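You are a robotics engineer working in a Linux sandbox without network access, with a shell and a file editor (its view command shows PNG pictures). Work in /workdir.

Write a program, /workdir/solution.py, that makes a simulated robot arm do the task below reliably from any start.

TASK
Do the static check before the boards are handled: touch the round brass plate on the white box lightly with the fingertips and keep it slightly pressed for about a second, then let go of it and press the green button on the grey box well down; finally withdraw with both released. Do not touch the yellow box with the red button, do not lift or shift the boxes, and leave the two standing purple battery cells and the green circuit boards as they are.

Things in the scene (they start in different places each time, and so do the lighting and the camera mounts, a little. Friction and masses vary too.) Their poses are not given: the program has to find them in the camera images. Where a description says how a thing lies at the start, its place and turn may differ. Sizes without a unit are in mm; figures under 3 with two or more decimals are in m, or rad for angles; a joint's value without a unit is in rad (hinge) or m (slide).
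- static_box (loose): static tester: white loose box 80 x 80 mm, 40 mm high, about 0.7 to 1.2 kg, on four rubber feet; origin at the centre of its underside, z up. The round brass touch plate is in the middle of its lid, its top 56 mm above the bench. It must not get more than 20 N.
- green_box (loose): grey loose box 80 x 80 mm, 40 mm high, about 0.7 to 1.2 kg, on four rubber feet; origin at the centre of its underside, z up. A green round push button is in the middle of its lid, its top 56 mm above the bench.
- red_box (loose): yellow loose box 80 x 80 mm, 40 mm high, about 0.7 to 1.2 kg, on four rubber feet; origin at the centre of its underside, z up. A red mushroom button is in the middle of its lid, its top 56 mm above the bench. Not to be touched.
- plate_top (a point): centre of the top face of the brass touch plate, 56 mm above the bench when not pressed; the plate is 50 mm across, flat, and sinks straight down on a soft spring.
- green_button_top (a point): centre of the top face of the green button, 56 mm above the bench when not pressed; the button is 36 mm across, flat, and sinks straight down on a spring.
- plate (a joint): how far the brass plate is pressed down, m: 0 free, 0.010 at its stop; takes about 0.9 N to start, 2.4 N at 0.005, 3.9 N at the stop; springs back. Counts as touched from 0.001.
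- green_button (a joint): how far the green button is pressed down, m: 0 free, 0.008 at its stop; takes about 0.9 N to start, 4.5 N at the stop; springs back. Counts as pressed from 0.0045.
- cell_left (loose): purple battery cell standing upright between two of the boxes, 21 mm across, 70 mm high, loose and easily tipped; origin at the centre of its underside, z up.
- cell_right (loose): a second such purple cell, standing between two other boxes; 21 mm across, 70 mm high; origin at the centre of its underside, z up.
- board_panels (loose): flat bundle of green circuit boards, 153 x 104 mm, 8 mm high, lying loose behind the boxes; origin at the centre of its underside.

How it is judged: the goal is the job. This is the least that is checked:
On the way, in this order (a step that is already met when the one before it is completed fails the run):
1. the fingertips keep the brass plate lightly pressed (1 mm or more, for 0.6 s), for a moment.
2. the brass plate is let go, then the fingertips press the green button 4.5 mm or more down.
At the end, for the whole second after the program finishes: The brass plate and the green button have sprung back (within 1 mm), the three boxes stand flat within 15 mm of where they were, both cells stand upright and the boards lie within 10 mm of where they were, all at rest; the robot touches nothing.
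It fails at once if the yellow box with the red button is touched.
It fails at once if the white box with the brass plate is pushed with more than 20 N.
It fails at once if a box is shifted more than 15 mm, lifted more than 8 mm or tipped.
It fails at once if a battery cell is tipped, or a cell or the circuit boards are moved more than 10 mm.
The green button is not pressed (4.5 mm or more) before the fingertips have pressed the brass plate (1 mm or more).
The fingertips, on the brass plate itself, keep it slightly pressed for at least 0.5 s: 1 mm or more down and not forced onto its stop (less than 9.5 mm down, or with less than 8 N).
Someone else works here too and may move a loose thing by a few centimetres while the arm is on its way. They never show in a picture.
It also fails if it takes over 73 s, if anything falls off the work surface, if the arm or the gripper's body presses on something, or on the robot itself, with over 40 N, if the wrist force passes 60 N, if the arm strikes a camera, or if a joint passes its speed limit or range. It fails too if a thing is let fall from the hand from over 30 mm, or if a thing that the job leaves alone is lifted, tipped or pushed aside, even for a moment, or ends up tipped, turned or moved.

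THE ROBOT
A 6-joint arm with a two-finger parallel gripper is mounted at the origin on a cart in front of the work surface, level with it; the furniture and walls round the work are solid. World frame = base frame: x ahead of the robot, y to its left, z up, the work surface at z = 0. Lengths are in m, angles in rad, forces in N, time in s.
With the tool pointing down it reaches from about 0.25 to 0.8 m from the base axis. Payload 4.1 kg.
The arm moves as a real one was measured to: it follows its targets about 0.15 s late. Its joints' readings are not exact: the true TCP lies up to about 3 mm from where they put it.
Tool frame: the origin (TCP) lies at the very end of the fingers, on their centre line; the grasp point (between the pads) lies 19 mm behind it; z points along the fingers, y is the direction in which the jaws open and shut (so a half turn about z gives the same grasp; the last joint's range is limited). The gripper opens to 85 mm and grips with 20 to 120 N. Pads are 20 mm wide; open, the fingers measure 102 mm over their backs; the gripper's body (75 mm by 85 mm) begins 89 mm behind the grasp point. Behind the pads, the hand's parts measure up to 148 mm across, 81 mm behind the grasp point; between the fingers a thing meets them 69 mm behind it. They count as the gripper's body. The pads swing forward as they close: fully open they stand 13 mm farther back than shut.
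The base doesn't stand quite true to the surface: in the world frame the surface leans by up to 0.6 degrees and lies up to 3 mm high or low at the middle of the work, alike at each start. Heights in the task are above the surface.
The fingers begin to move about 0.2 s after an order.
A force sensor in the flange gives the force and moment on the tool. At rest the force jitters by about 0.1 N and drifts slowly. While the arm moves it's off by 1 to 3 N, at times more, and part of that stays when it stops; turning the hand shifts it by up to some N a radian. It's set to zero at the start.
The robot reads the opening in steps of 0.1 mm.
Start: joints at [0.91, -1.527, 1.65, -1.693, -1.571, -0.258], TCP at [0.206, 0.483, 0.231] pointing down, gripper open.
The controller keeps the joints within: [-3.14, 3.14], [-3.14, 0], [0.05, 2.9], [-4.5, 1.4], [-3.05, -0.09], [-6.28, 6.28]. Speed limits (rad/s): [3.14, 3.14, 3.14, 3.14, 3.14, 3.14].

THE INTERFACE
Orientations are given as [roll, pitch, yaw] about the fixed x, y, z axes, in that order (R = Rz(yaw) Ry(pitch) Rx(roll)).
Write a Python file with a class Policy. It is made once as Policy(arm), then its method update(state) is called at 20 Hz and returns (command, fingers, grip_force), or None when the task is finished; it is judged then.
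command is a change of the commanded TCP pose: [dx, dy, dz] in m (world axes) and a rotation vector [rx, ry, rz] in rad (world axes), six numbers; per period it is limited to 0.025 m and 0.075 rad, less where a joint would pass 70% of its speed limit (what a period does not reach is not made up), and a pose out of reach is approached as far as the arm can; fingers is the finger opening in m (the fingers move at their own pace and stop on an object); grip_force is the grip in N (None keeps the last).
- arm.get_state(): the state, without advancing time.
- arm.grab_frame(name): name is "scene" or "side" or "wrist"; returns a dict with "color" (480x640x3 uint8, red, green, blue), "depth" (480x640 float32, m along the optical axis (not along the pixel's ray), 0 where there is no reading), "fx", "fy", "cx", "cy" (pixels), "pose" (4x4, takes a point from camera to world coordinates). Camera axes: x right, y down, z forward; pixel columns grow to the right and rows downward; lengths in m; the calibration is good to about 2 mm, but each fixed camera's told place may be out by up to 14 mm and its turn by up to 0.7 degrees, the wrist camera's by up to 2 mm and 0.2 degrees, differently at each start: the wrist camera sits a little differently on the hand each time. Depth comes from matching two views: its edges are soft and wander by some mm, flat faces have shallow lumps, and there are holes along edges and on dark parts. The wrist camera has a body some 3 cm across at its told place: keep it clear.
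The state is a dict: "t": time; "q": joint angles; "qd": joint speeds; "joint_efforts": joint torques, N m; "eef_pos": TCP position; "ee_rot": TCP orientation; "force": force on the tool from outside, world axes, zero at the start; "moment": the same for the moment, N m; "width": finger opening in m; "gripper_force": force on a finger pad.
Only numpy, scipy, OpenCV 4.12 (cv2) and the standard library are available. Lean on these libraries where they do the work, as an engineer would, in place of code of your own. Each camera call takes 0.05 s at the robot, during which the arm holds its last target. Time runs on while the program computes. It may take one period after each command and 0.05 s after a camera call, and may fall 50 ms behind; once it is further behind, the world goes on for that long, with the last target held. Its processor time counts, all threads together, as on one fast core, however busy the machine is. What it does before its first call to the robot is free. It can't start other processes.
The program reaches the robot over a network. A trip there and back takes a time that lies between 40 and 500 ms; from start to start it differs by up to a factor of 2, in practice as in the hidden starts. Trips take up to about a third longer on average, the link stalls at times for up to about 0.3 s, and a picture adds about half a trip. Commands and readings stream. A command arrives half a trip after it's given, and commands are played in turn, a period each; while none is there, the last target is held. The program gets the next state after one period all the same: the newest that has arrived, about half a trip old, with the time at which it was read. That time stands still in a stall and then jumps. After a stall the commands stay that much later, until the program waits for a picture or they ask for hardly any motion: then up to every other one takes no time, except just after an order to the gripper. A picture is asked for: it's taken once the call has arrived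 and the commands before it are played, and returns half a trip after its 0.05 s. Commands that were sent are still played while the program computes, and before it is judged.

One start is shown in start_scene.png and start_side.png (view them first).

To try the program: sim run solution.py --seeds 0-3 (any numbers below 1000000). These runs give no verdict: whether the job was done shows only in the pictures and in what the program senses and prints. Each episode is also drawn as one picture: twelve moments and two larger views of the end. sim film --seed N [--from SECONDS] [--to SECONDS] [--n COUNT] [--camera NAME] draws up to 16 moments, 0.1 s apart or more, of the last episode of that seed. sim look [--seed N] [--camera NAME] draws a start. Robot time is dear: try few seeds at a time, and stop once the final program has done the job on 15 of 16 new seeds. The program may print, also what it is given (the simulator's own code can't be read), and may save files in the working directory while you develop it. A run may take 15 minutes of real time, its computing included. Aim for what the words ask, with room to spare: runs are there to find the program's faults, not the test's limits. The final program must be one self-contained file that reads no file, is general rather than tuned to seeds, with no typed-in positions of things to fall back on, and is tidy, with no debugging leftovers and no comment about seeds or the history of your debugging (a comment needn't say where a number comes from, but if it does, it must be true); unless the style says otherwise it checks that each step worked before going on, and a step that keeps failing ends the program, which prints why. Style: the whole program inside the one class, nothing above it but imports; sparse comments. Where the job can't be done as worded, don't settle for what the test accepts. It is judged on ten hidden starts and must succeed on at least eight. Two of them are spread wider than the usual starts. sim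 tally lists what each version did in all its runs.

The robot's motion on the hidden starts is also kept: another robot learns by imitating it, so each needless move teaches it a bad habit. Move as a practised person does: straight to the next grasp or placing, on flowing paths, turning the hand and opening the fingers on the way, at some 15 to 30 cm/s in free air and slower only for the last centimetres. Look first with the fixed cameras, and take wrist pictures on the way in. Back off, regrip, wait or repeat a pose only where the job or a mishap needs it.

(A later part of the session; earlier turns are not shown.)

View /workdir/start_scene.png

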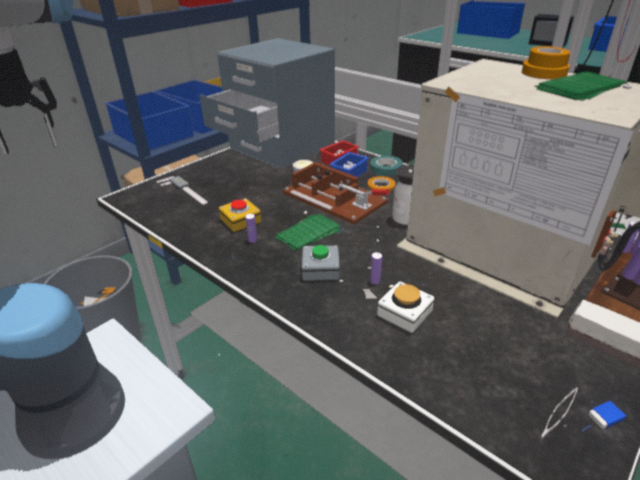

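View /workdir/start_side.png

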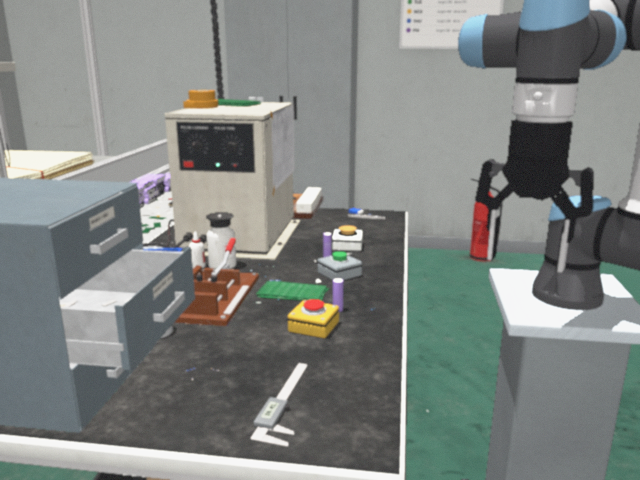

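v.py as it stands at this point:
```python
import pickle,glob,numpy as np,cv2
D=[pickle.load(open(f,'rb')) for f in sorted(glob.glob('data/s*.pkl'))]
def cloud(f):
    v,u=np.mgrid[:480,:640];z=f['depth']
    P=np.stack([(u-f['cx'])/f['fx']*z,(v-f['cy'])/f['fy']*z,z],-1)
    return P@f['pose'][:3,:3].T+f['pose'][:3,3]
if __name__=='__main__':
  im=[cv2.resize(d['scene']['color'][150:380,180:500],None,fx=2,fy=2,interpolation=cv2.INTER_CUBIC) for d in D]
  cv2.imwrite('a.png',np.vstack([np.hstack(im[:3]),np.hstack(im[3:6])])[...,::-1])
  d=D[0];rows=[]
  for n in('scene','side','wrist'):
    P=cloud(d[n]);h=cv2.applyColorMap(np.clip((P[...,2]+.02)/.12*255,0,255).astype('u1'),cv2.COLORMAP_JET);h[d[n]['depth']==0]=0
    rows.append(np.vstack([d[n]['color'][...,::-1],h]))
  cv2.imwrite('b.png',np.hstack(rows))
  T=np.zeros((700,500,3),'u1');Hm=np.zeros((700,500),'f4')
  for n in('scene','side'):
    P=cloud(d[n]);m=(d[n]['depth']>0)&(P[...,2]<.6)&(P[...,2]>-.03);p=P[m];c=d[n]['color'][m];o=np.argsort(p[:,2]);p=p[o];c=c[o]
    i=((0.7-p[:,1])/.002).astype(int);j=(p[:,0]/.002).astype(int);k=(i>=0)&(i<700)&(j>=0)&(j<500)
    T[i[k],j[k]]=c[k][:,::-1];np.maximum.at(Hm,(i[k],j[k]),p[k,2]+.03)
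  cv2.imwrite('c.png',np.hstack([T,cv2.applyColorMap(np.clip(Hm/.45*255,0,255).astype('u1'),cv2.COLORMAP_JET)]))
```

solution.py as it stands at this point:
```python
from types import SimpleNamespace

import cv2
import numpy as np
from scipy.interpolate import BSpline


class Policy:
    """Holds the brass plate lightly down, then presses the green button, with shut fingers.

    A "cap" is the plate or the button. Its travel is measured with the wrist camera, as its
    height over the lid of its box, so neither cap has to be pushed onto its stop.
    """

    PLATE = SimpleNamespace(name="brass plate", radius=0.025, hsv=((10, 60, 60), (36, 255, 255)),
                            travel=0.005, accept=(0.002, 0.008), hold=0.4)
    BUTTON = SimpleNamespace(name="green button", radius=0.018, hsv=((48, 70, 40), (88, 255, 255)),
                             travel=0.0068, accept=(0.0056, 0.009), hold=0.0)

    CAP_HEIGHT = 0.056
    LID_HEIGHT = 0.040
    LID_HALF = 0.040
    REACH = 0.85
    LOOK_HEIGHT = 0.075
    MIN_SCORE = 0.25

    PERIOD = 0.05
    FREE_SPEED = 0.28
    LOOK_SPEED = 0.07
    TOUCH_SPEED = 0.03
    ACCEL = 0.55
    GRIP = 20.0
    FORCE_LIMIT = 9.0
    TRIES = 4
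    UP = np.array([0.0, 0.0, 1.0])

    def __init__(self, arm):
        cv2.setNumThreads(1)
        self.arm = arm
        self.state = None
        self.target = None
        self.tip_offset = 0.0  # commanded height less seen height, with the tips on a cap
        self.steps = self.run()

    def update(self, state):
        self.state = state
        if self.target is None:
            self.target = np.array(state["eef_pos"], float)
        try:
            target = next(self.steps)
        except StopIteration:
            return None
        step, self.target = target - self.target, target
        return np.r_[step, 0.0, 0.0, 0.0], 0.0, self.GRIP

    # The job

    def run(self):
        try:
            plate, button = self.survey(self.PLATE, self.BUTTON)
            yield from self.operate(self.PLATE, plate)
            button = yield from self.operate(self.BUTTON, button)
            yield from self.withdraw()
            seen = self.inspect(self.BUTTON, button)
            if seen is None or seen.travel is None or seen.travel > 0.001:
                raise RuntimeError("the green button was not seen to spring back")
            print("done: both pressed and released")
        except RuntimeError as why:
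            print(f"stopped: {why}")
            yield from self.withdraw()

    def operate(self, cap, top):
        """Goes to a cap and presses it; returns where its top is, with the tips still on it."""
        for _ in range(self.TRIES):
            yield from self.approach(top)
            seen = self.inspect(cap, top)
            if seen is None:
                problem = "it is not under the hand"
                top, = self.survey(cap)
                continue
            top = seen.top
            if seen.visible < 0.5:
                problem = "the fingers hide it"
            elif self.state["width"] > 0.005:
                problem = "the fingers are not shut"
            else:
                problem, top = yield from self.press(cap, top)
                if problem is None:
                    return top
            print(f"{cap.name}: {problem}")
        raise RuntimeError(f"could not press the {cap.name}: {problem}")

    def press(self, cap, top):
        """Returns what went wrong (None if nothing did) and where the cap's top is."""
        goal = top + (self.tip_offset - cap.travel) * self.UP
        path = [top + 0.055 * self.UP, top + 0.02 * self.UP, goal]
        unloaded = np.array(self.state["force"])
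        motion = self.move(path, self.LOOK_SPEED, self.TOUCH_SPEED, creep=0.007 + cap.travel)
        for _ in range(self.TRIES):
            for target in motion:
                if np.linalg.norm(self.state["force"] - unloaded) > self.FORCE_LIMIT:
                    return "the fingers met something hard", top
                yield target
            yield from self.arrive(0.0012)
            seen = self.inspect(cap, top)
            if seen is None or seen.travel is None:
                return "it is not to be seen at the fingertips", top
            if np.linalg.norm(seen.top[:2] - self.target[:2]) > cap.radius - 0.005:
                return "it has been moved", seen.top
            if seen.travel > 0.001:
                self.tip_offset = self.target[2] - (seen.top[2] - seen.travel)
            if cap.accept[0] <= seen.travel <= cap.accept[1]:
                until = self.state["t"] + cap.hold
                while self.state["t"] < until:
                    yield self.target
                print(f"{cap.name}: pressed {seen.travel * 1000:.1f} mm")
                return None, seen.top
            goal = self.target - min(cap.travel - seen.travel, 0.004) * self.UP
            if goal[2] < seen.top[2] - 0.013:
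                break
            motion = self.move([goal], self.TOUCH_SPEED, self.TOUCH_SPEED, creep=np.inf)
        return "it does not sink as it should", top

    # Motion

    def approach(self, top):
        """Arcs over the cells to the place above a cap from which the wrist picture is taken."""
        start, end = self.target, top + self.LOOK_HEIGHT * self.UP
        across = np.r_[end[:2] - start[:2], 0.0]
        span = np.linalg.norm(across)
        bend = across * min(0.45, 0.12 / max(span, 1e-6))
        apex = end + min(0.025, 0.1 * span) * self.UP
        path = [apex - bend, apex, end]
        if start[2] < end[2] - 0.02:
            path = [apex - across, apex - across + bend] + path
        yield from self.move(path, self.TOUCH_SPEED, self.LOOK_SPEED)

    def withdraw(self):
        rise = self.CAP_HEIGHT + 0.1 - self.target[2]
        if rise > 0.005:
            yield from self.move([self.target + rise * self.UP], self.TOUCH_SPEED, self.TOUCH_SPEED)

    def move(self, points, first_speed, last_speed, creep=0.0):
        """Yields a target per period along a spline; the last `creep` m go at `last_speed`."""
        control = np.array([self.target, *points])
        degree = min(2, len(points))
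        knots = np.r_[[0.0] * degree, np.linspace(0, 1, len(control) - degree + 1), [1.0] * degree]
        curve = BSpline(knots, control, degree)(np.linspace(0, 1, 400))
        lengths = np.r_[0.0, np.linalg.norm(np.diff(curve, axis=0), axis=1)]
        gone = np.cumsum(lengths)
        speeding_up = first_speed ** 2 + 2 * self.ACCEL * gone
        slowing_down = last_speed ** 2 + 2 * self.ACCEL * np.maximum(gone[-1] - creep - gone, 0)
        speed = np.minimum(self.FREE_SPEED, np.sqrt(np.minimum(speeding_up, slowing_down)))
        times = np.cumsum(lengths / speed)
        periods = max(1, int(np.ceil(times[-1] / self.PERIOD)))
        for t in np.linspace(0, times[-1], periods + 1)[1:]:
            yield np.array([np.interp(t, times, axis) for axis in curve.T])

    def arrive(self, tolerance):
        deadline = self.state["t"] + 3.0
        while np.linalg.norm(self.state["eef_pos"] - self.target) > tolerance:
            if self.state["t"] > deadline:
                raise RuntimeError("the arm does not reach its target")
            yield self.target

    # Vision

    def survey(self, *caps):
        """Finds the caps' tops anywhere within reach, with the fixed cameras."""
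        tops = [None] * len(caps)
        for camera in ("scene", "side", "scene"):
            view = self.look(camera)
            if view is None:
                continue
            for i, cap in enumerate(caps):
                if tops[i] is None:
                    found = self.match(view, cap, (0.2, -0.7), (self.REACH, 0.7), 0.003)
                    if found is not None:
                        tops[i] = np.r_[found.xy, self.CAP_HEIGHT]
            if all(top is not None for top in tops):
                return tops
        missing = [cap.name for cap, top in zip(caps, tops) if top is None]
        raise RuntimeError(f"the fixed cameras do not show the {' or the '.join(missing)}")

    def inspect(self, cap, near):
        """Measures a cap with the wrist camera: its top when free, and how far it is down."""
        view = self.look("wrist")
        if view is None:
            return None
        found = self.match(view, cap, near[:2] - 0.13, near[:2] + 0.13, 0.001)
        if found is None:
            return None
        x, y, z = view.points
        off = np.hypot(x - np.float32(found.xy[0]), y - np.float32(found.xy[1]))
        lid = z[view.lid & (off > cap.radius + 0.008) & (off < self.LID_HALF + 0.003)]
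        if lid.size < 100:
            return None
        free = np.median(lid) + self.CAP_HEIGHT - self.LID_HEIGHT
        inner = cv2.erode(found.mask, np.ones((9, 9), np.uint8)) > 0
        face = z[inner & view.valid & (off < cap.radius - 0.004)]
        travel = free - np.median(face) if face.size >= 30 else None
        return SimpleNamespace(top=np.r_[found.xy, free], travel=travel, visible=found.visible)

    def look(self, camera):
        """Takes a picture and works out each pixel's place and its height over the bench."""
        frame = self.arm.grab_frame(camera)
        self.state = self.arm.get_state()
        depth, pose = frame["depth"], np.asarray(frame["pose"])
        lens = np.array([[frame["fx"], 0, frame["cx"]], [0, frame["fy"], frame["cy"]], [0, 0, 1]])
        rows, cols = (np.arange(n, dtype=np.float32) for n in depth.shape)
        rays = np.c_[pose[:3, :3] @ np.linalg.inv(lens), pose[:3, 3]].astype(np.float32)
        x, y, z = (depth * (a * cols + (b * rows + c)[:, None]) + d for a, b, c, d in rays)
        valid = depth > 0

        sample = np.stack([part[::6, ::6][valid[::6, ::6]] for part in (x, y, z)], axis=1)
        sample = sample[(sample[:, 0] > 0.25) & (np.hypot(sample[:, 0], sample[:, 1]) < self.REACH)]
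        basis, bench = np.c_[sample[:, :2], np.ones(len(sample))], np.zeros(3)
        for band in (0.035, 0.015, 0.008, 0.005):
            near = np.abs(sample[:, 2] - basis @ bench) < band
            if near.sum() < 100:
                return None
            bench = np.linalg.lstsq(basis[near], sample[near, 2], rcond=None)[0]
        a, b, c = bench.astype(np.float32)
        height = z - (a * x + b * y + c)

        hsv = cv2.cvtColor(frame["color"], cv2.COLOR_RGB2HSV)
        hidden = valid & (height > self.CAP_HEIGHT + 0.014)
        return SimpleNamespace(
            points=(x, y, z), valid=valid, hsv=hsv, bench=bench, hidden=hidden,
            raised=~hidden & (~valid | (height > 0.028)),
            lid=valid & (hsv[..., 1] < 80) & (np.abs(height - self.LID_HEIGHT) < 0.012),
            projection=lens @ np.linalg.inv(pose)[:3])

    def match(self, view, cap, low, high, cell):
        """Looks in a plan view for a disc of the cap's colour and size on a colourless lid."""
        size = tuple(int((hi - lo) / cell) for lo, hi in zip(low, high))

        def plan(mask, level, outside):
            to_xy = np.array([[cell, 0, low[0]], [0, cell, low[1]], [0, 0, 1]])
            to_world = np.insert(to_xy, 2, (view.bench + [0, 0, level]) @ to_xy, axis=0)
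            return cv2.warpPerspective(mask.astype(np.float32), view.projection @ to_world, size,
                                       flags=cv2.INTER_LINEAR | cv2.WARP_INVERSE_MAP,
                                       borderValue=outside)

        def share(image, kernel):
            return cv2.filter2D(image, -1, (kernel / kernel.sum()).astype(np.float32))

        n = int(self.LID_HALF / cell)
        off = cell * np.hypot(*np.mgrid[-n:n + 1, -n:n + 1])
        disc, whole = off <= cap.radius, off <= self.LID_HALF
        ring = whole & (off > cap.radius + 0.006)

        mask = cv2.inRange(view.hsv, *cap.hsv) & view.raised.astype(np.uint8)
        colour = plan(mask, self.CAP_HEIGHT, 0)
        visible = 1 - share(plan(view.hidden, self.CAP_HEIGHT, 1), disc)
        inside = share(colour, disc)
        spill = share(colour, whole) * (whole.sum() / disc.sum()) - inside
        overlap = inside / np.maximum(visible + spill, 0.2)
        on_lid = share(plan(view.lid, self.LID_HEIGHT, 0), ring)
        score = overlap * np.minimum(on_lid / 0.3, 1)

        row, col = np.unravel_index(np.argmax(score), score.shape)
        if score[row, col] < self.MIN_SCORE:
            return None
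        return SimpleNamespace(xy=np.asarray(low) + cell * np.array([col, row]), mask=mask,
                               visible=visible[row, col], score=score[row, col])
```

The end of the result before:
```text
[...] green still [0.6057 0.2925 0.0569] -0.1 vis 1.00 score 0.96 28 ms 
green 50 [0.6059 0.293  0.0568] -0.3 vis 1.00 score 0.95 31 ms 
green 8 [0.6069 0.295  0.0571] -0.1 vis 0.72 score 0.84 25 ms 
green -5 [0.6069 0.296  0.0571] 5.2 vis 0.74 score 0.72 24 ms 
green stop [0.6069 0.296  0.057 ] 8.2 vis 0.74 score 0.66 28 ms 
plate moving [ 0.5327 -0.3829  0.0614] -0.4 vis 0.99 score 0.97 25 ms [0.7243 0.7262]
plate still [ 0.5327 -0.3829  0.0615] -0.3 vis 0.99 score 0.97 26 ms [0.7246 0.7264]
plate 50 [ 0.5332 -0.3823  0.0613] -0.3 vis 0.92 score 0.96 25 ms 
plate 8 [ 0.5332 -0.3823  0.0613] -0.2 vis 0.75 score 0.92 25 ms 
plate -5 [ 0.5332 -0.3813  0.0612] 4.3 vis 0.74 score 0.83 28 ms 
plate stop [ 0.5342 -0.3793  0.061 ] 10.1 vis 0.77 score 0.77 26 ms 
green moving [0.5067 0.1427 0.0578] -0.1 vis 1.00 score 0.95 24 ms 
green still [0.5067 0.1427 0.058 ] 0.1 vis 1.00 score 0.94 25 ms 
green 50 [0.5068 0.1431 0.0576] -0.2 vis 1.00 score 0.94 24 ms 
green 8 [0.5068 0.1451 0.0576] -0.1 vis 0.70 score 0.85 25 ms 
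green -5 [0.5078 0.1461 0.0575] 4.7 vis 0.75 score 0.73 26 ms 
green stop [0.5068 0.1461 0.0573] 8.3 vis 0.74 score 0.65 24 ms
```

```bash
cd /workdir; python3 - <<'E'
s=open('solution.py').read()
s=s.replace("""            lid=valid & (hsv[..., 1] < 80) & (np.abs(height - self.LID_HEIGHT) < 0.012),
""","""            lid=valid & colourless & (np.abs(height - self.LID_HEIGHT) < 0.014),
""")
s=s.replace("""        hidden = valid & (height >""","""        colourless = (hsv[..., 1] < 70) & (hsv[..., 2] > 60)
        hidden = valid & (height >""")
s=s.replace("""        on_lid = share(plan(view.lid, self.LID_HEIGHT, 0), ring)
        score = overlap * np.minimum(on_lid / 0.3, 1)
""","""        on_lid = share(plan(view.lid, self.LID_HEIGHT, 0), ring)
        score = overlap * np.minimum(on_lid / 0.45, 1)
""")
s=s.replace("def match(self, view, cap, low, high, cell):","def match(self, view, cap, low, high, cell, sunk=0.0):")
s=s.replace("plan(mask, self.CAP_HEIGHT, 0)","plan(mask, self.CAP_HEIGHT - sunk, 0)").replace("plan(view.hidden, self.CAP_HEIGHT, 1)","plan(view.hidden, self.CAP_HEIGHT - sunk, 1)")
s=s.replace("def inspect(self, cap, near):","def inspect(self, cap, near, sunk=0.0):").replace("near[:2] + 0.13, 0.001)","near[:2] + 0.13, 0.001, sunk)")
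s=s.replace("""            seen = self.inspect(cap, top)
            if seen is None or seen.travel is None:""","""            seen = self.inspect(cap, top, cap.travel)
            if seen is None or seen.travel is None:""")
a="""            if np.linalg.norm(seen.top[:2] - self.target[:2]) > cap.radius - 0.005:
                return "it has been moved", seen.top
"""
s=s.replace(a,"").replace("            goal = self.target - min(",a+"            goal = self.target - min(")
open('solution.py','w').write(s)
E
cat > off2.py <<'E'
import pickle,glob,numpy as np,cv2,time
from solution import Policy
np.set_printoptions(suppress=True,linewidth=150,precision=3)
class A:
    def grab_frame(s,n): return s.f
    def get_state(s): return {}
a=A();p=Policy(a);p.MIN_SCORE=0
G=[(1,1,1),(.55,.55,.55),(1.4,1.4,1.4),(1.1,1,.85),(.88,1,1.12)]
for fn in sorted(glob.glob('data/s*.pkl')):
    d=pickle.load(open(fn,'rb'))
    for n in('scene','side'):
      out=[]
      for g in G:
        a.f=dict(d[n]);a.f['color']=np.clip(d[n]['color']*np.array(g),0,255).astype('u1');v=p.look(n);o=[]
        for c in(p.PLATE,p.BUTTON):
            r=p.match(v,c,(.2,-.7),(.85,.7),.003);xy=r.xy
            v2=p.look(n);v2.raised&=np.hypot(v.points[0]-xy[0],v.points[1]-xy[1])>.1;v2.raised&=v.valid
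            r2=p.match(v2,c,(.2,-.7),(.85,.7),.003)
            o.append('%.2f/%.2f'%(r.score,r2.score))
            if g==G[0] and c is p.PLATE: w=r2.xy
        out.append(' '.join(o))
      print(n[:4],' | '.join(out),w)
E
python3 off2.py
```

```text
scen 0.83/0.20 0.61/0.00 | 0.86/0.18 0.61/-0.00 | 0.84/0.21 0.60/-0.00 | 0.60/0.32 0.59/-0.00 | 0.86/0.29 0.33/-0.00 [0.8   0.155]
side 0.61/0.27 0.53/-0.00 | 0.62/0.26 0.53/-0.00 | 0.62/0.28 0.53/-0.00 | 0.55/0.39 0.53/0.00 | 0.63/0.27 0.50/-0.00 [0.464 0.128]
scen 0.79/0.22 0.61/0.00 | 0.85/0.17 0.61/0.00 | 0.79/0.22 0.61/0.00 | 0.63/0.50 0.62/0.00 | 0.81/0.29 0.59/0.00 [0.767 0.065]
side 0.63/0.14 0.44/0.00 | 0.64/0.14 0.42/0.00 | 0.63/0.15 0.44/0.00 | 0.49/0.27 0.43/0.00 | 0.68/0.10 0.42/0.00 [0.512 0.281]
scen 0.70/0.15 0.57/0.00 | 0.76/0.15 0.57/0.00 | 0.70/0.16 0.57/0.00 | 0.61/0.50 0.56/0.01 | 0.74/0.23 0.51/0.00 [ 0.416 -0.28 ]
side 0.67/0.12 0.55/0.03 | 0.68/0.08 0.55/0.02 | 0.67/0.14 0.55/0.03 | 0.59/0.50 0.55/0.01 | 0.69/0.16 0.52/0.06 [0.755 0.137]
scen 0.71/0.20 0.68/0.00 | 0.80/0.14 0.68/0.00 | 0.70/0.20 0.69/0.00 | 0.60/0.47 0.67/0.00 | 0.76/0.28 0.63/0.00 [0.806 0.155]
side 0.67/0.12 0.49/0.03 | 0.69/0.12 0.49/0.03 | 0.68/0.11 0.49/0.03 | 0.55/0.51 0.49/0.03 | 0.68/0.14 0.47/0.11 [0.512 0.275]
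scen 0.83/0.14 0.68/-0.00 | 0.87/0.14 0.68/-0.00 | 0.81/0.16 0.69/0.00 | 0.76/0.26 0.67/-0.00 | 0.84/0.19 0.64/-0.00 [0.503 0.212]
side 0.63/0.17 0.49/-0.00 | 0.63/0.17 0.50/0.00 | 0.71/0.18 0.50/-0.00 | 0.49/0.41 0.50/0.00 | 0.63/0.11 0.48/-0.00 [ 0.755 -0.517]
scen 0.76/0.19 0.76/0.00 | 0.82/0.15 0.76/-0.00 | 0.75/0.20 0.76/0.00 | 0.64/0.33 0.74/-0.00 | 0.77/0.20 0.73/-0.00 [0.494 0.236]
side 0.67/0.33 0.49/-0.00 | 0.68/0.33 0.49/-0.00 | 0.67/0.33 0.49/-0.00 | 0.56/0.45 0.49/-0.00 | 0.71/0.16 0.49/0.00 [ 0.761 -0.538]
```

```bash
cd /workdir; python3 - <<'E'
s=open('solution.py').read()
s=s.replace("((10, 60, 60), (36, 255, 255))","((13, 65, 80), (36, 255, 255))").replace("hsv[..., 1] < 70","hsv[..., 1] < 85")
s=s.replace("    MIN_SCORE = 0.25\n","    MIN_SCORE = 0.35\n    SURE_SCORE = 0.5\n")
i=s.index("        tops = [None] * len(caps)");j=s.index("    def inspect")
s=s[:i]+'''        best = [None] * len(caps)
        for camera in ("scene", "side"):
            view = self.look(camera)
            if view is None:
                continue
            for i, cap in enumerate(caps):
                found = self.match(view, cap, (0.2, -0.7), (self.REACH, 0.7), 0.003)
                if found and (best[i] is None or found.score > best[i].score):
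                    best[i] = found
            if all(found and found.score >= self.SURE_SCORE for found in best):
                break
        for cap, found in zip(caps, best):
            if found is None:
                raise RuntimeError(f"the fixed cameras do not show the {cap.name}")
        return [np.r_[found.xy, self.CAP_HEIGHT] for found in best]

'''+s[j:]
open('solution.py','w').write(s)
E
python3 off2.py
cat > mkdev.sh <<'E'
cat solution.py > dev.py
cat >> dev.py <<'F'

import pickle, time
_P = Policy
class Policy(_P):
    def __init__(s, arm):
        s.log=[]; s.fr=[]
        class W:
            def get_state(w): return arm.get_state()
            def grab_frame(w,n):
                f=arm.grab_frame(n); s.fr.append(dict(f,name=n,cmd=s.target.copy(),t=arm.get_state()['t'])); return f
        _P.__init__(s, W())
    def update(s, st):
        r=_P.update(s, st)
        s.log.append(np.r_[st['t'],s.target,st['eef_pos'],st['force'],st['width']])
        if r is None:
            n='/workdir/data/d%d.pkl'%time.time_ns(); print(n); pickle.dump((np.array(s.log),s.fr),open(n,'wb'))
        return r
    def match(s,v,c,*a):
        r=_P.match(s,v,c,*a)
        print('  t %.2f'%s.state['t'],c.name,r and (r.xy.round(3),'score %.2f vis %.2f'%(r.score,r.visible)),'cmd',s.target.round(3),'off %.1f'%(s.tip_offset*1e3),'Fz %.1f'%s.state['force'][2])
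        return r
F
E
sh mkdev.sh; sim run dev.py --seeds 3-6
```

```text
scen 0.84/0.17 0.61/0.00 | 0.88/0.16 0.61/0.00 | 0.86/0.20 0.60/0.00 | 0.68/0.57 0.59/0.00 | 0.86/0.20 0.57/-0.00 [ 0.428 -0.004]
side 0.60/0.27 0.53/0.00 | 0.65/0.26 0.53/0.00 | 0.62/0.28 0.53/0.00 | 0.54/0.52 0.53/-0.00 | 0.64/0.30 0.50/-0.00 [0.464 0.128]
scen 0.83/0.13 0.61/0.00 | 0.89/0.13 0.61/0.00 | 0.80/0.14 0.61/0.00 | 0.70/0.56 0.62/0.00 | 0.82/0.15 0.59/0.00 [0.536 0.2  ]
side 0.63/0.14 0.44/0.00 | 0.66/0.14 0.44/-0.00 | 0.64/0.16 0.44/0.00 | 0.59/0.53 0.43/0.00 | 0.68/0.11 0.42/0.00 [0.512 0.281]
scen 0.72/0.16 0.57/0.01 | 0.84/0.16 0.57/0.01 | 0.70/0.19 0.57/0.01 | 0.63/0.54 0.56/0.01 | 0.75/0.18 0.53/0.00 [ 0.419 -0.28 ]
side 0.67/0.09 0.55/0.03 | 0.74/0.09 0.55/0.02 | 0.66/0.11 0.55/0.04 | 0.61/0.52 0.55/0.01 | 0.69/0.10 0.52/0.06 [ 0.488 -0.193]
scen 0.73/0.17 0.68/-0.00 | 0.89/0.14 0.68/-0.00 | 0.70/0.18 0.69/0.00 | 0.66/0.57 0.67/0.00 | 0.79/0.18 0.63/0.00 [0.509 0.179]
side 0.68/0.13 0.49/0.03 | 0.78/0.13 0.49/0.03 | 0.68/0.13 0.49/0.03 | 0.59/0.55 0.49/0.03 | 0.68/0.12 0.47/0.11 [0.512 0.275]
scen 0.85/0.16 0.68/0.00 | 0.91/0.16 0.68/0.00 | 0.83/0.18 0.69/-0.00 | 0.78/0.54 0.67/0.00 | 0.86/0.16 0.64/-0.00 [0.503 0.212]
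side 0.63/0.14 0.49/-0.00 | 0.65/0.11 0.50/0.00 | 0.69/0.17 0.50/0.00 | 0.59/0.53 0.50/-0.00 | 0.60/0.05 0.48/0.00 [ 0.755 -0.514]
scen 0.78/0.21 0.76/-0.00 | 0.87/0.18 0.76/-0.00 | 0.76/0.23 0.76/-0.00 | 0.69/0.50 0.74/-0.00 | 0.81/0.23 0.73/-0.00 [0.494 0.236]
side 0.67/0.17 0.49/0.00 | 0.76/0.13 0.49/-0.00 | 0.68/0.17 0.49/-0.00 | 0.60/0.63 0.49/-0.00 | 0.71/0.16 0.49/0.00 [ 0.752 -0.577]
seed 3: ran (11.37 s, 0.08 s of it while the program computed)
  peaks (forces smoothed over 0.04 s; joint_speed as a share of its limit): {'wrist_N': 4.01, 'joint_speed': 0.19}
  printed:
      t 0.22 brass plate (array([0.524, 0.056]), 'score 0.73 vis 1.00') cmd [0.206 0.483 0.231] off 0.0 Fz 0.1
      t 0.22 green button (array([ 0.587, -0.25 ]), 'score 0.68 vis 1.00') cmd [0.206 0.483 0.231] off 0.0 Fz 0.1
      t 2.94 brass plate (array([0.523, 0.051]), 'score 0.95 vis 0.90') cmd [0.524 0.056 0.131] off 0.0 Fz -1.0
      t 4.57 brass plate (array([0.523, 0.052]), 'score 0.84 vis 0.73') cmd [0.523 0.051 0.053] off 0.0 Fz 2.5
    brass plate: pressed 4.9 mm
      t 7.03 green button (array([ 0.59 , -0.251]), 'score 0.94 vis 0.98') cmd [ 0.587 -0.25   0.131] off -0.4 Fz -1.0
      t 8.83 green button (array([ 0.59 , -0.251]), 'score 0.69 vis 0.70') cmd [ 0.59  -0.251  0.053] off -0.4 Fz 3.9
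    green button: pressed 6.8 mm
      t 9.97 green button (array([ 0.59 , -0.252]), 'score 0.93 vis 1.00') cmd [ 0.59  -0.251  0.156] off -0.7 Fz -0.6
    done: both pressed and released
    /workdir/data/d1799214643718875925.pkl
seed 4: ran (12.98 s)
  peaks (forces smoothed over 0.04 s; joint_speed as a share of its limit): {'wrist_N': 3.72, 'joint_speed': 0.21}
  printed:
      t 0.30 brass plate (array([0.449, 0.074]), 'score 0.78 vis 1.00') cmd [0.206 0.483 0.231] off 0.0 Fz -0.0
      t 0.30 green button (array([ 0.506, -0.412]), 'score 0.76 vis 1.00') cmd [0.206 0.483 0.231] off 0.0 Fz -0.0
      t 2.91 brass plate (array([0.463, 0.082]), 'score 0.96 vis 1.00') cmd [0.449 0.074 0.131] off 0.0 Fz 0.4
      t 4.93 brass plate (array([0.464, 0.082]), 'score 0.83 vis 0.72') cmd [0.463 0.082 0.052] off 0.0 Fz 3.0
    brass plate: pressed 5.1 mm
      t 8.29 green button (array([ 0.524, -0.407]), 'score 0.94 vis 1.00') cmd [ 0.506 -0.412  0.131] off 0.5 Fz 0.0
      t 10.29 green button (array([ 0.525, -0.407]), 'score 0.69 vis 0.69') cmd [ 0.524 -0.407  0.055] off 0.5 Fz 4.0
    green button: pressed 6.2 mm
      t 11.56 green button (array([ 0.525, -0.407]), 'score 0.94 vis 1.00') cmd [ 0.524 -0.407  0.156] off 0.3 Fz -0.4
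    done: both pressed and released
    /workdir/data/d1799214644477659729.pkl
seed 5: ran (12.47 s)
  peaks (forces smoothed over 0.04 s; joint_speed as a share of its limit): {'wrist_N': 3.7, 'joint_speed': 0.22}
  printed:
      t 0.28 brass plate (array([ 0.563, -0.202]), 'score 0.85 vis 1.00') cmd [0.206 0.483 0.231] off 0.0 Fz 0.1
      t 0.28 green button (array([0.587, 0.071]), 'score 0.68 vis 1.00') cmd [0.206 0.483 0.231] off 0.0 Fz 0.1
      t 3.88 brass plate (array([ 0.571, -0.195]), 'score 0.95 vis 1.00') cmd [ 0.563 -0.202  0.131] off 0.0 Fz 0.2
      t 5.62 brass plate (array([ 0.572, -0.195]), 'score 0.83 vis 0.70') cmd [ 0.571 -0.195  0.056] off 0.0 Fz 2.2
    brass plate: pressed 3.9 mm
      t 8.03 green button (array([0.6  , 0.085]), 'score 0.95 vis 1.00') cmd [0.587 0.071 0.131] off -0.5 Fz 0.0
      t 9.87 green button (array([0.601, 0.086]), 'score 0.69 vis 0.67') cmd [0.6   0.085 0.052] off -0.5 Fz 4.3
    green button: pressed 6.2 mm
      t 11.06 green button (array([0.601, 0.086]), 'score 0.94 vis 1.00') cmd [0.6   0.085 0.156] off -0.7 Fz 0.2
    done: both pressed and released
    /workdir/data/d1799214644209869525.pkl
seed 6: ran (10.95 s, 0.05 s of it while the program computed)
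  peaks (forces smoothed over 0.04 s; joint_speed as a share of its limit): {'wrist_N': 4.04, 'joint_speed': 0.18}
  printed:
      t 0.24 brass plate (array([0.458, 0.314]), 'score 0.71 vis 1.00') cmd [0.206 0.483 0.231] off 0.0 Fz 0.0
      t 0.24 green button (array([0.62, 0.02]), 'score 0.62 vis 1.00') cmd [0.206 0.483 0.231] off 0.0 Fz 0.0
      t 2.33 brass plate (array([0.461, 0.31 ]), 'score 0.96 vis 0.98') cmd [0.458 0.314 0.131] off 0.0 Fz -0.4
      t 3.98 brass plate (array([0.461, 0.31 ]), 'score 0.86 vis 0.72') cmd [0.461 0.31  0.052] off 0.0 Fz 1.9
    brass plate: pressed 4.2 mm
      t 6.58 green button (array([0.626, 0.02 ]), 'score 0.93 vis 1.00') cmd [0.62  0.02  0.131] off -1.1 Fz -0.5
      t 8.40 green button (array([0.626, 0.021]), 'score 0.70 vis 0.72') cmd [0.626 0.02  0.052] off -1.1 Fz 4.6
    green button: pressed 6.9 mm
      t 9.55 green button (array([0.626, 0.02 ]), 'score 0.94 vis 1.00') cmd [0.626 0.02  0.156] off -1.3 Fz 0.3
    done: both pressed and released
    /workdir/data/d1799214646220226804.pkl
seed 3 drawn, picture: /workdir/pics/film_13_3.png
seed 4 drawn, picture: /workdir/pics/film_13_4.png
seed 5 drawn, picture: /workdir/pics/film_13_5.png
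seed 6 drawn, picture: /workdir/pics/film_13_6.png
4 run
```

```bash
cd /workdir; python3 - <<'E'
s=open('solution.py').read()
s=s.replace("share(plan(view.lid, self.LID_HEIGHT, 0), ring)","share(plan(view.lid & (mask == 0), self.LID_HEIGHT, 0), ring)")
open('solution.py','w').write(s)
E
sed -i 's/if g==G\[0\]/if g==G[3]/' off2.py; python3 off2.py
cat > tr.py <<'E'
import pickle,glob,numpy as np,cv2,sys
fs=sorted(glob.glob('data/d*.pkl'))[-int(sys.argv[1]):]
rows=[]
for fn in fs:
    l,fr=pickle.load(open(fn,'rb'));t,i=np.unique(l[:,0],return_index=True);p=l[i,4:7]
    v=np.linalg.norm(np.diff(p,axis=0),axis=1)/np.diff(t)
    im=np.full((300,1800,3),255,'u1')
    def pl(x,y,c): cv2.polylines(im,[np.c_[x,y].astype('i4')],False,c,1,16)
    for k in range(20): pl([k*70]*2,[0,300],(220,220,220))
    pl(t[1:]*70,290-v*800,(255,0,0));pl(t*70,290-p[:,2]*1000,(0,140,0));pl(t*70,270-l[i,9]*20,(0,0,255))
    pl(1400+(0.5-p[:,1])*400,290-p[:,2]*800,(0,0,0))
    rows.append(im)
    m=(p[:,2]<.075);seg=np.split(np.where(m)[0],np.where(np.diff(np.where(m)[0])>1)[0]+1)
    for s in seg:
        z=p[s,2];k=s[z<z.min()+.0035];print('within 3.5mm of bottom %.2f s'%(t[k[-1]]-t[k[0]]),end='; ')
    print('vmax %.2f'%v.max())
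cv2.imwrite('a.png',np.vstack(rows))
E
python3 tr.py 4
```

View /workdir/a.png

View /workdir/pics/film_13_5.png

```text
scen 0.84/0.15 0.61/0.00 | 0.88/0.14 0.61/0.00 | 0.86/0.16 0.60/0.00 | 0.68/0.25 0.59/0.00 | 0.86/0.18 0.57/-0.00 [ 0.659 -0.541]
side 0.60/0.27 0.53/0.00 | 0.65/0.26 0.53/0.00 | 0.62/0.28 0.53/0.00 | 0.53/0.35 0.53/-0.00 | 0.64/0.28 0.50/-0.00 [ 0.689 -0.547]
scen 0.83/0.13 0.61/0.00 | 0.89/0.13 0.61/0.00 | 0.80/0.14 0.61/0.00 | 0.70/0.34 0.62/0.00 | 0.82/0.13 0.59/0.00 [0.806 0.467]
side 0.63/0.14 0.44/0.00 | 0.66/0.14 0.43/-0.00 | 0.64/0.15 0.44/0.00 | 0.49/0.21 0.43/0.00 | 0.68/0.10 0.42/0.00 [ 0.662 -0.598]
scen 0.72/0.16 0.57/0.01 | 0.84/0.15 0.57/0.01 | 0.70/0.17 0.57/0.01 | 0.63/0.26 0.56/0.01 | 0.75/0.17 0.53/0.00 [ 0.656 -0.559]
side 0.67/0.08 0.55/0.03 | 0.74/0.08 0.55/0.02 | 0.66/0.09 0.55/0.04 | 0.61/0.28 0.55/0.01 | 0.69/0.09 0.52/0.06 [ 0.836 -0.013]
scen 0.73/0.16 0.68/-0.00 | 0.89/0.13 0.68/-0.00 | 0.70/0.16 0.69/0.00 | 0.66/0.23 0.67/0.00 | 0.79/0.17 0.63/0.00 [ 0.665 -0.55 ]
side 0.68/0.12 0.49/0.03 | 0.78/0.12 0.49/0.03 | 0.68/0.11 0.49/0.03 | 0.57/0.20 0.49/0.03 | 0.68/0.12 0.47/0.11 [0.824 0.008]
scen 0.85/0.15 0.68/0.00 | 0.91/0.15 0.68/0.00 | 0.83/0.17 0.69/-0.00 | 0.78/0.25 0.67/0.00 | 0.86/0.16 0.64/-0.00 [ 0.665 -0.55 ]
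side 0.63/0.12 0.49/-0.00 | 0.65/0.11 0.50/0.00 | 0.69/0.13 0.50/0.00 | 0.50/0.17 0.50/-0.00 | 0.60/0.05 0.48/0.00 [0.59  0.131]
scen 0.78/0.19 0.76/-0.00 | 0.87/0.16 0.76/-0.00 | 0.76/0.20 0.76/-0.00 | 0.69/0.26 0.74/-0.00 | 0.81/0.21 0.73/-0.00 [ 0.653 -0.601]
side 0.67/0.17 0.49/0.00 | 0.76/0.13 0.49/-0.00 | 0.68/0.17 0.49/-0.00 | 0.57/0.34 0.49/-0.00 | 0.71/0.16 0.49/0.00 [ 0.845 -0.028]
within 3.5mm of bottom 1.17 s; within 3.5mm of bottom 0.85 s; vmax 0.28
within 3.5mm of bottom 1.27 s; within 3.5mm of bottom 0.89 s; vmax 0.28
within 3.5mm of bottom 1.58 s; within 3.5mm of bottom 1.02 s; vmax 0.28
within 3.5mm of bottom 1.21 s; within 3.5mm of bottom 0.85 s; vmax 0.28
```

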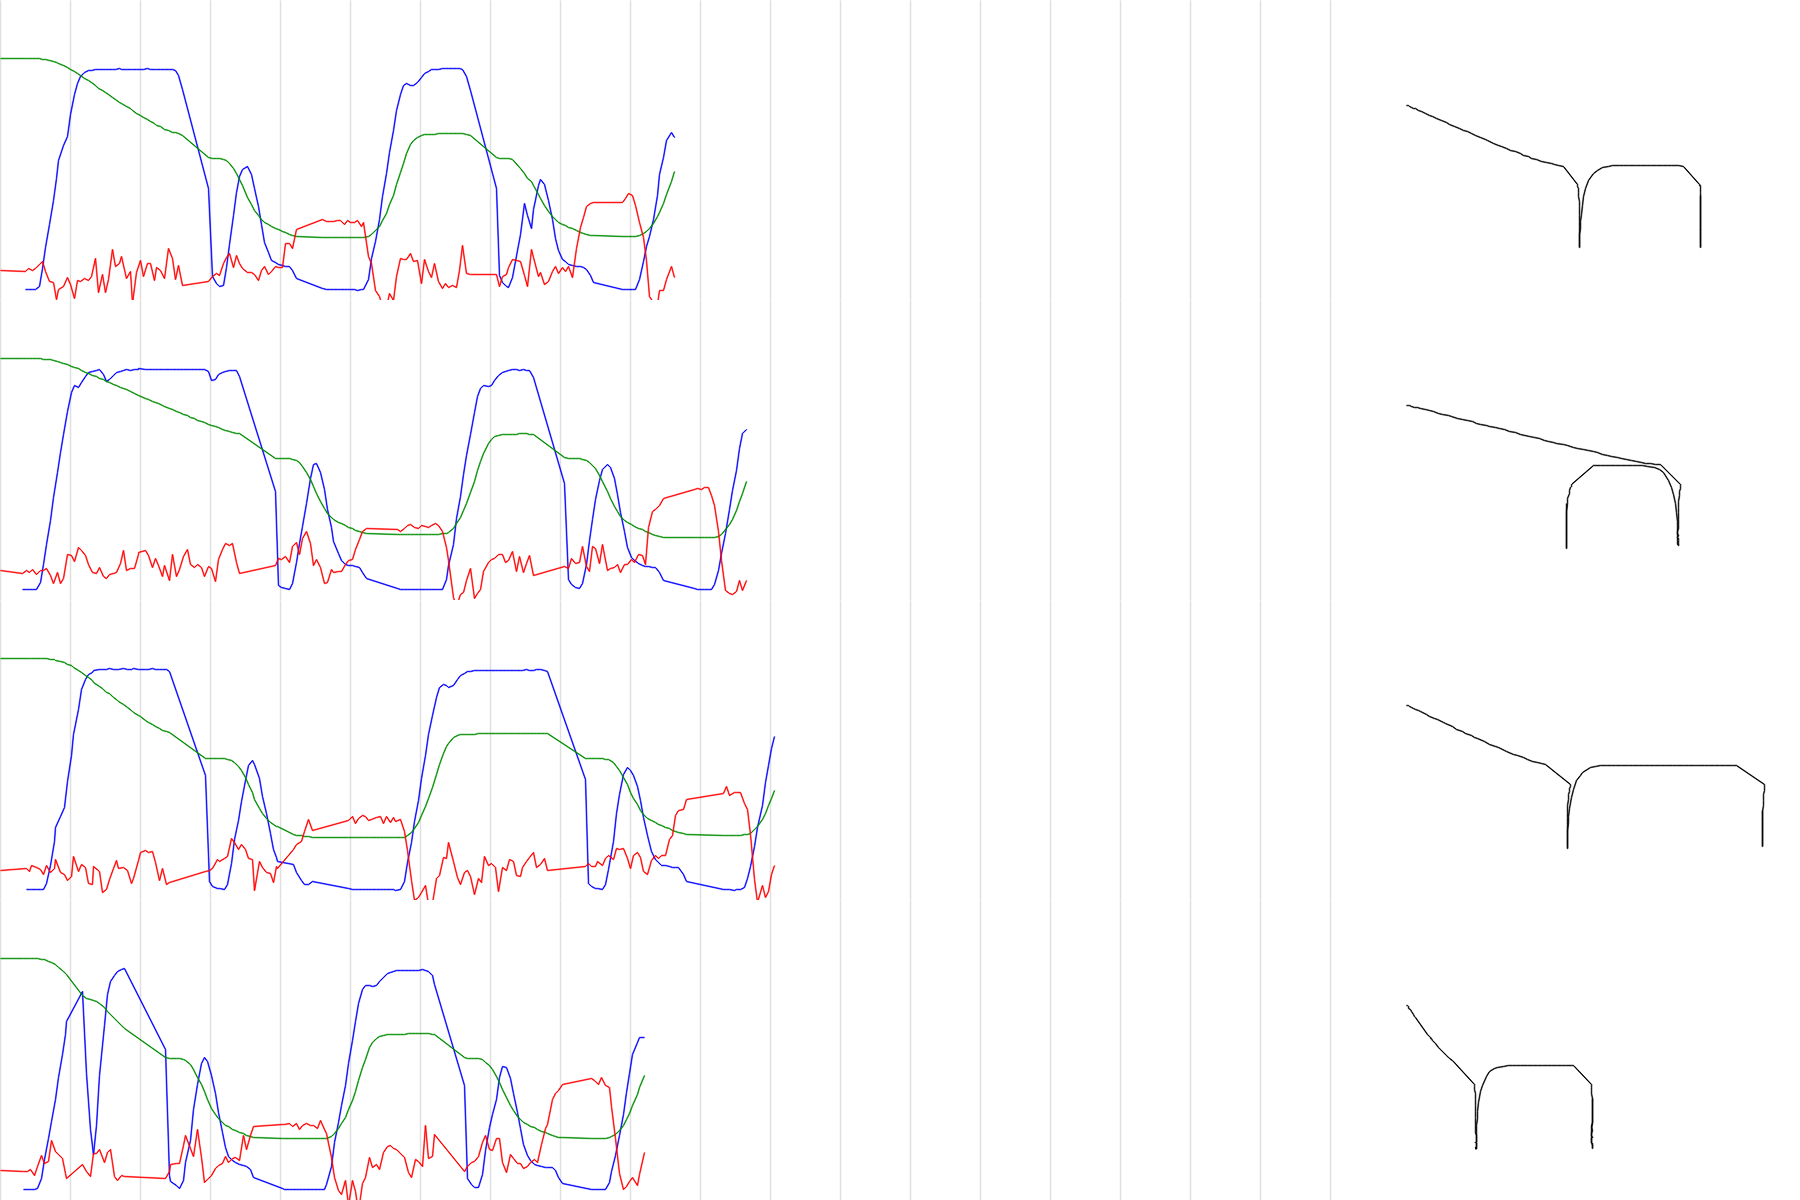

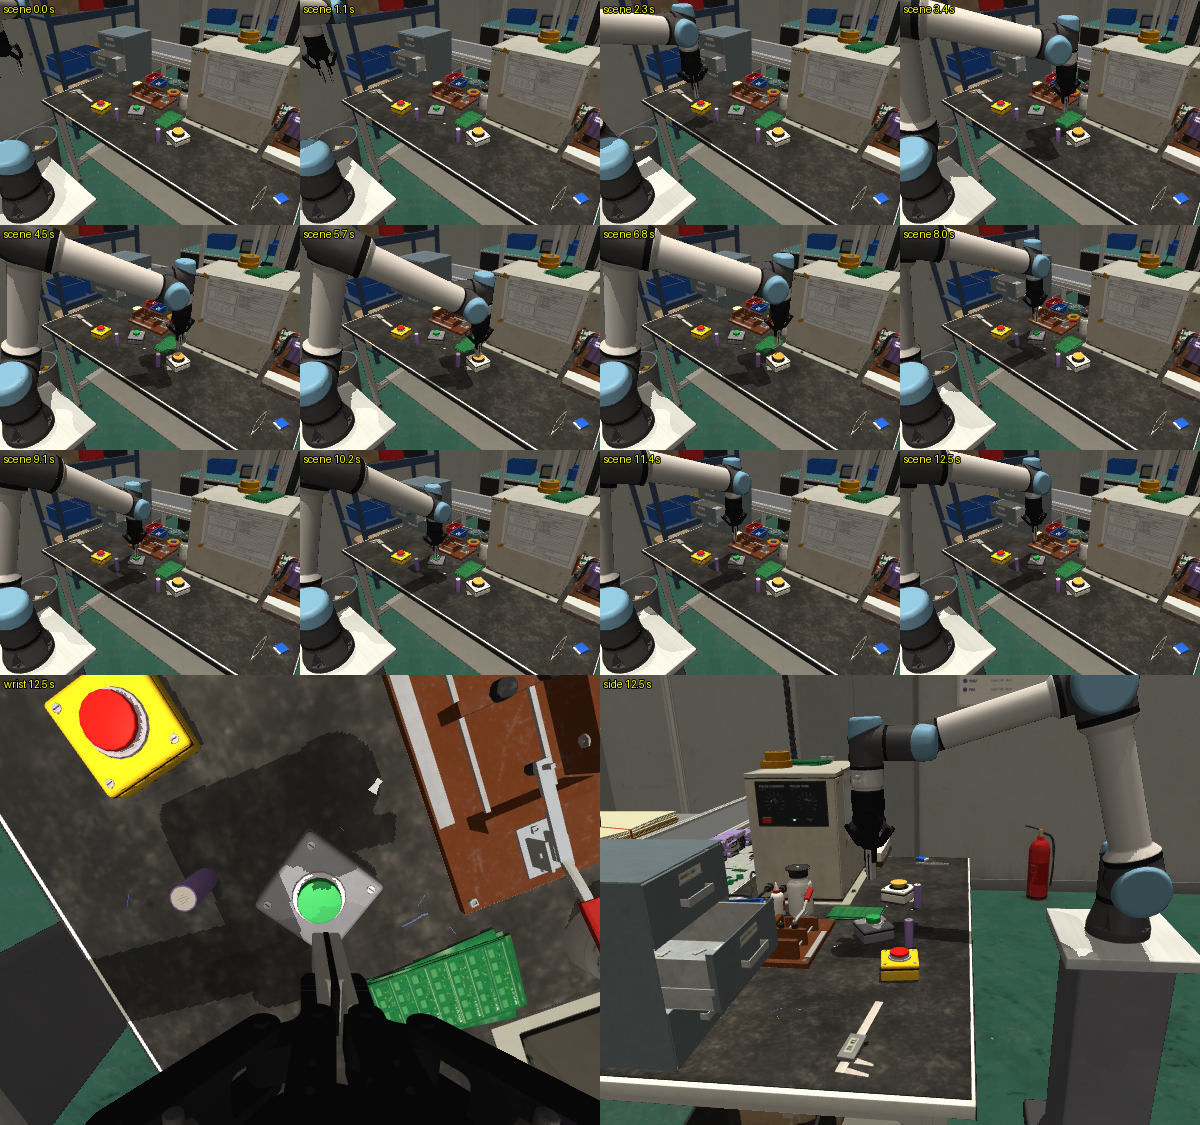

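```bash
cd /workdir; sed -i 's/hold=0.4/hold=0.3/' solution.py; sh mkdev.sh
cat dev.py > injA.py; cat >> injA.py <<'E'
    def survey(s,*caps):
        r=_P.survey(s,*caps)
        return [t+np.array([.39,.92,0])*.05 for t in r] if len(caps)==2 else r
E
cat dev.py > injB.py; cat >> injB.py <<'E'
    hit=()
    def press(s,cap,top):
        if cap.name not in s.hit:
            s.hit+=(cap.name,); top=top+(np.array([.39,.92,0])*.038 if cap is s.PLATE else np.array([-.92,.39,0])*.033)
        return _P.press(s,cap,top)
E
cat dev.py > injC.py; cat >> injC.py <<'E'
    def survey(s,*caps):
        r=_P.survey(s,*caps)
        return [t+np.array([-.1,-.16,0]) for t in r] if len(caps)==2 else r
E
sim run injA.py --seeds 7; sim run injB.py --seeds 8; sim run injC.py --seeds 9
```

```text
seed 7: ran (14.68 s, 0.07 s of it while the program computed)
  peaks (forces smoothed over 0.04 s; joint_speed as a share of its limit): {'wrist_N': 3.77, 'joint_speed': 0.17}
  printed:
      t 0.29 brass plate (array([0.521, 0.296]), 'score 0.69 vis 1.00') cmd [0.206 0.483 0.231] off 0.0 Fz -0.2
      t 0.29 green button (array([ 0.518, -0.382]), 'score 0.71 vis 1.00') cmd [0.206 0.483 0.231] off 0.0 Fz -0.2
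      t 2.51 brass plate (array([0.524, 0.299]), 'score 0.56 vis 0.35') cmd [0.54  0.342 0.131] off 0.0 Fz 0.1
    brass plate: the fingers hide it
      t 3.39 brass plate (array([0.524, 0.298]), 'score 0.96 vis 0.80') cmd [0.524 0.299 0.132] off 0.0 Fz 0.0
      t 5.31 brass plate (array([0.524, 0.299]), 'score 0.86 vis 0.74') cmd [0.524 0.298 0.052] off 0.0 Fz 2.7
    brass plate: pressed 4.5 mm
      t 8.98 green button (array([ 0.528, -0.378]), 'score 0.68 vis 0.21') cmd [ 0.538 -0.336  0.131] off -0.5 Fz -0.2
    green button: the fingers hide it
      t 9.91 green button (array([ 0.528, -0.379]), 'score 0.92 vis 0.78') cmd [ 0.528 -0.378  0.137] off -0.5 Fz 0.3
      t 12.03 green button (array([ 0.528, -0.38 ]), 'score 0.72 vis 0.66') cmd [ 0.528 -0.379  0.054] off -0.5 Fz 4.0
    green button: pressed 6.6 mm
      t 13.23 green button (array([ 0.528, -0.38 ]), 'score 0.93 vis 1.00') cmd [ 0.528 -0.379  0.156] off -0.6 Fz -0.3
    done: both pressed and released
    /workdir/data/d1799214736690229742.pkl
seed 7 drawn, picture: /workdir/pics/film_14_7.png
1 run
seed 8: ran (18.08 s, 0.06 s of it while the program computed)
  peaks (forces smoothed over 0.04 s; joint_speed as a share of its limit): {'wrist_N': 3.99, 'joint_speed': 0.2}
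  printed:
      t 0.27 brass plate (array([0.455, 0.2  ]), 'score 0.74 vis 1.00') cmd [0.206 0.483 0.231] off 0.0 Fz -0.0
      t 0.27 green button (array([ 0.467, -0.223]), 'score 0.69 vis 1.00') cmd [0.206 0.483 0.231] off 0.0 Fz -0.0
      t 2.53 brass plate (array([0.44 , 0.203]), 'score 0.97 vis 0.95') cmd [0.455 0.2   0.131] off 0.0 Fz 0.3
      t 4.28 brass plate (array([0.439, 0.202]), 'score 0.48 vis 0.20') cmd [0.455 0.238 0.051] off 0.0 Fz 0.3
    brass plate: it is not to be seen at the fingertips
      t 5.22 brass plate (array([0.44 , 0.204]), 'score 0.85 vis 0.39') cmd [0.455 0.238 0.131] off 0.0 Fz 0.6
    brass plate: the fingers hide it
      t 6.00 brass plate (array([0.44 , 0.204]), 'score 0.95 vis 0.84') cmd [0.44  0.204 0.132] off 0.0 Fz -0.0
      t 7.70 brass plate (array([0.44 , 0.204]), 'score 0.84 vis 0.74') cmd [0.44  0.204 0.052] off 0.0 Fz 2.9
    brass plate: pressed 4.6 mm
      t 10.57 green button (array([ 0.456, -0.217]), 'score 0.93 vis 1.00') cmd [ 0.467 -0.223  0.131] off -0.5 Fz -0.1
      t 12.57 green button (array([ 0.456, -0.219]), 'score 0.85 vis 1.00') cmd [ 0.426 -0.204  0.052] off -0.5 Fz 0.7
    green button: it has been moved
      t 13.68 green button (array([ 0.457, -0.216]), 'score 0.94 vis 1.00') cmd [ 0.456 -0.219  0.135] off -0.5 Fz -0.4
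      t 15.47 green button (array([ 0.457, -0.216]), 'score 0.71 vis 0.70') cmd [ 0.457 -0.216  0.052] off -0.5 Fz 4.6
    green button: pressed 6.9 mm
      t 16.62 green button (array([ 0.457, -0.216]), 'score 0.93 vis 1.00') cmd [ 0.457 -0.216  0.156] off -0.5 Fz 0.0
    done: both pressed and released
    /workdir/data/d1799214778072698565.pkl
seed 8 drawn, picture: /workdir/pics/film_15_8.png
1 run
seed 9: ran (14.96 s)
  peaks (forces smoothed over 0.04 s; joint_speed as a share of its limit): {'wrist_N': 3.88, 'joint_speed': 0.26}
  printed:
      t 0.22 brass plate (array([ 0.593, -0.226]), 'score 0.79 vis 1.00') cmd [0.206 0.483 0.231] off 0.0 Fz 0.1
      t 0.22 green button (array([ 0.581, -0.079]), 'score 0.62 vis 1.00') cmd [0.206 0.483 0.231] off 0.0 Fz 0.1
      t 4.19 brass plate None cmd [ 0.493 -0.386  0.131] off 0.0 Fz -0.2
      t 4.47 brass plate (array([ 0.593, -0.226]), 'score 0.79 vis 1.00') cmd [ 0.493 -0.386  0.131] off 0.0 Fz 0.2
      t 5.82 brass plate (array([ 0.608, -0.225]), 'score 0.95 vis 1.00') cmd [ 0.593 -0.226  0.131] off 0.0 Fz -0.8
      t 7.36 brass plate (array([ 0.608, -0.226]), 'score 0.84 vis 0.70') cmd [ 0.608 -0.225  0.056] off 0.0 Fz 1.8
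    brass plate: pressed 4.0 mm
      t 9.12 green button None cmd [ 0.481 -0.239  0.131] off -0.9 Fz -0.3
      t 9.40 green button (array([ 0.581, -0.079]), 'score 0.63 vis 1.00') cmd [ 0.481 -0.239  0.131] off -0.9 Fz 0.0
      t 10.78 green button (array([ 0.594, -0.078]), 'score 0.95 vis 1.00') cmd [ 0.581 -0.079  0.131] off -0.9 Fz -0.3
      t 12.47 green button (array([ 0.595, -0.077]), 'score 0.70 vis 0.72') cmd [ 0.594 -0.078  0.052] off -0.9 Fz 3.8
    green button: pressed 6.7 mm
      t 13.57 green button (array([ 0.594, -0.078]), 'score 0.94 vis 1.00') cmd [ 0.594 -0.078  0.156] off -1.0 Fz -0.6
    done: both pressed and released
    /workdir/data/d1799214815003771405.pkl
seed 9 drawn, picture: /workdir/pics/film_16_9.png
1 run
```

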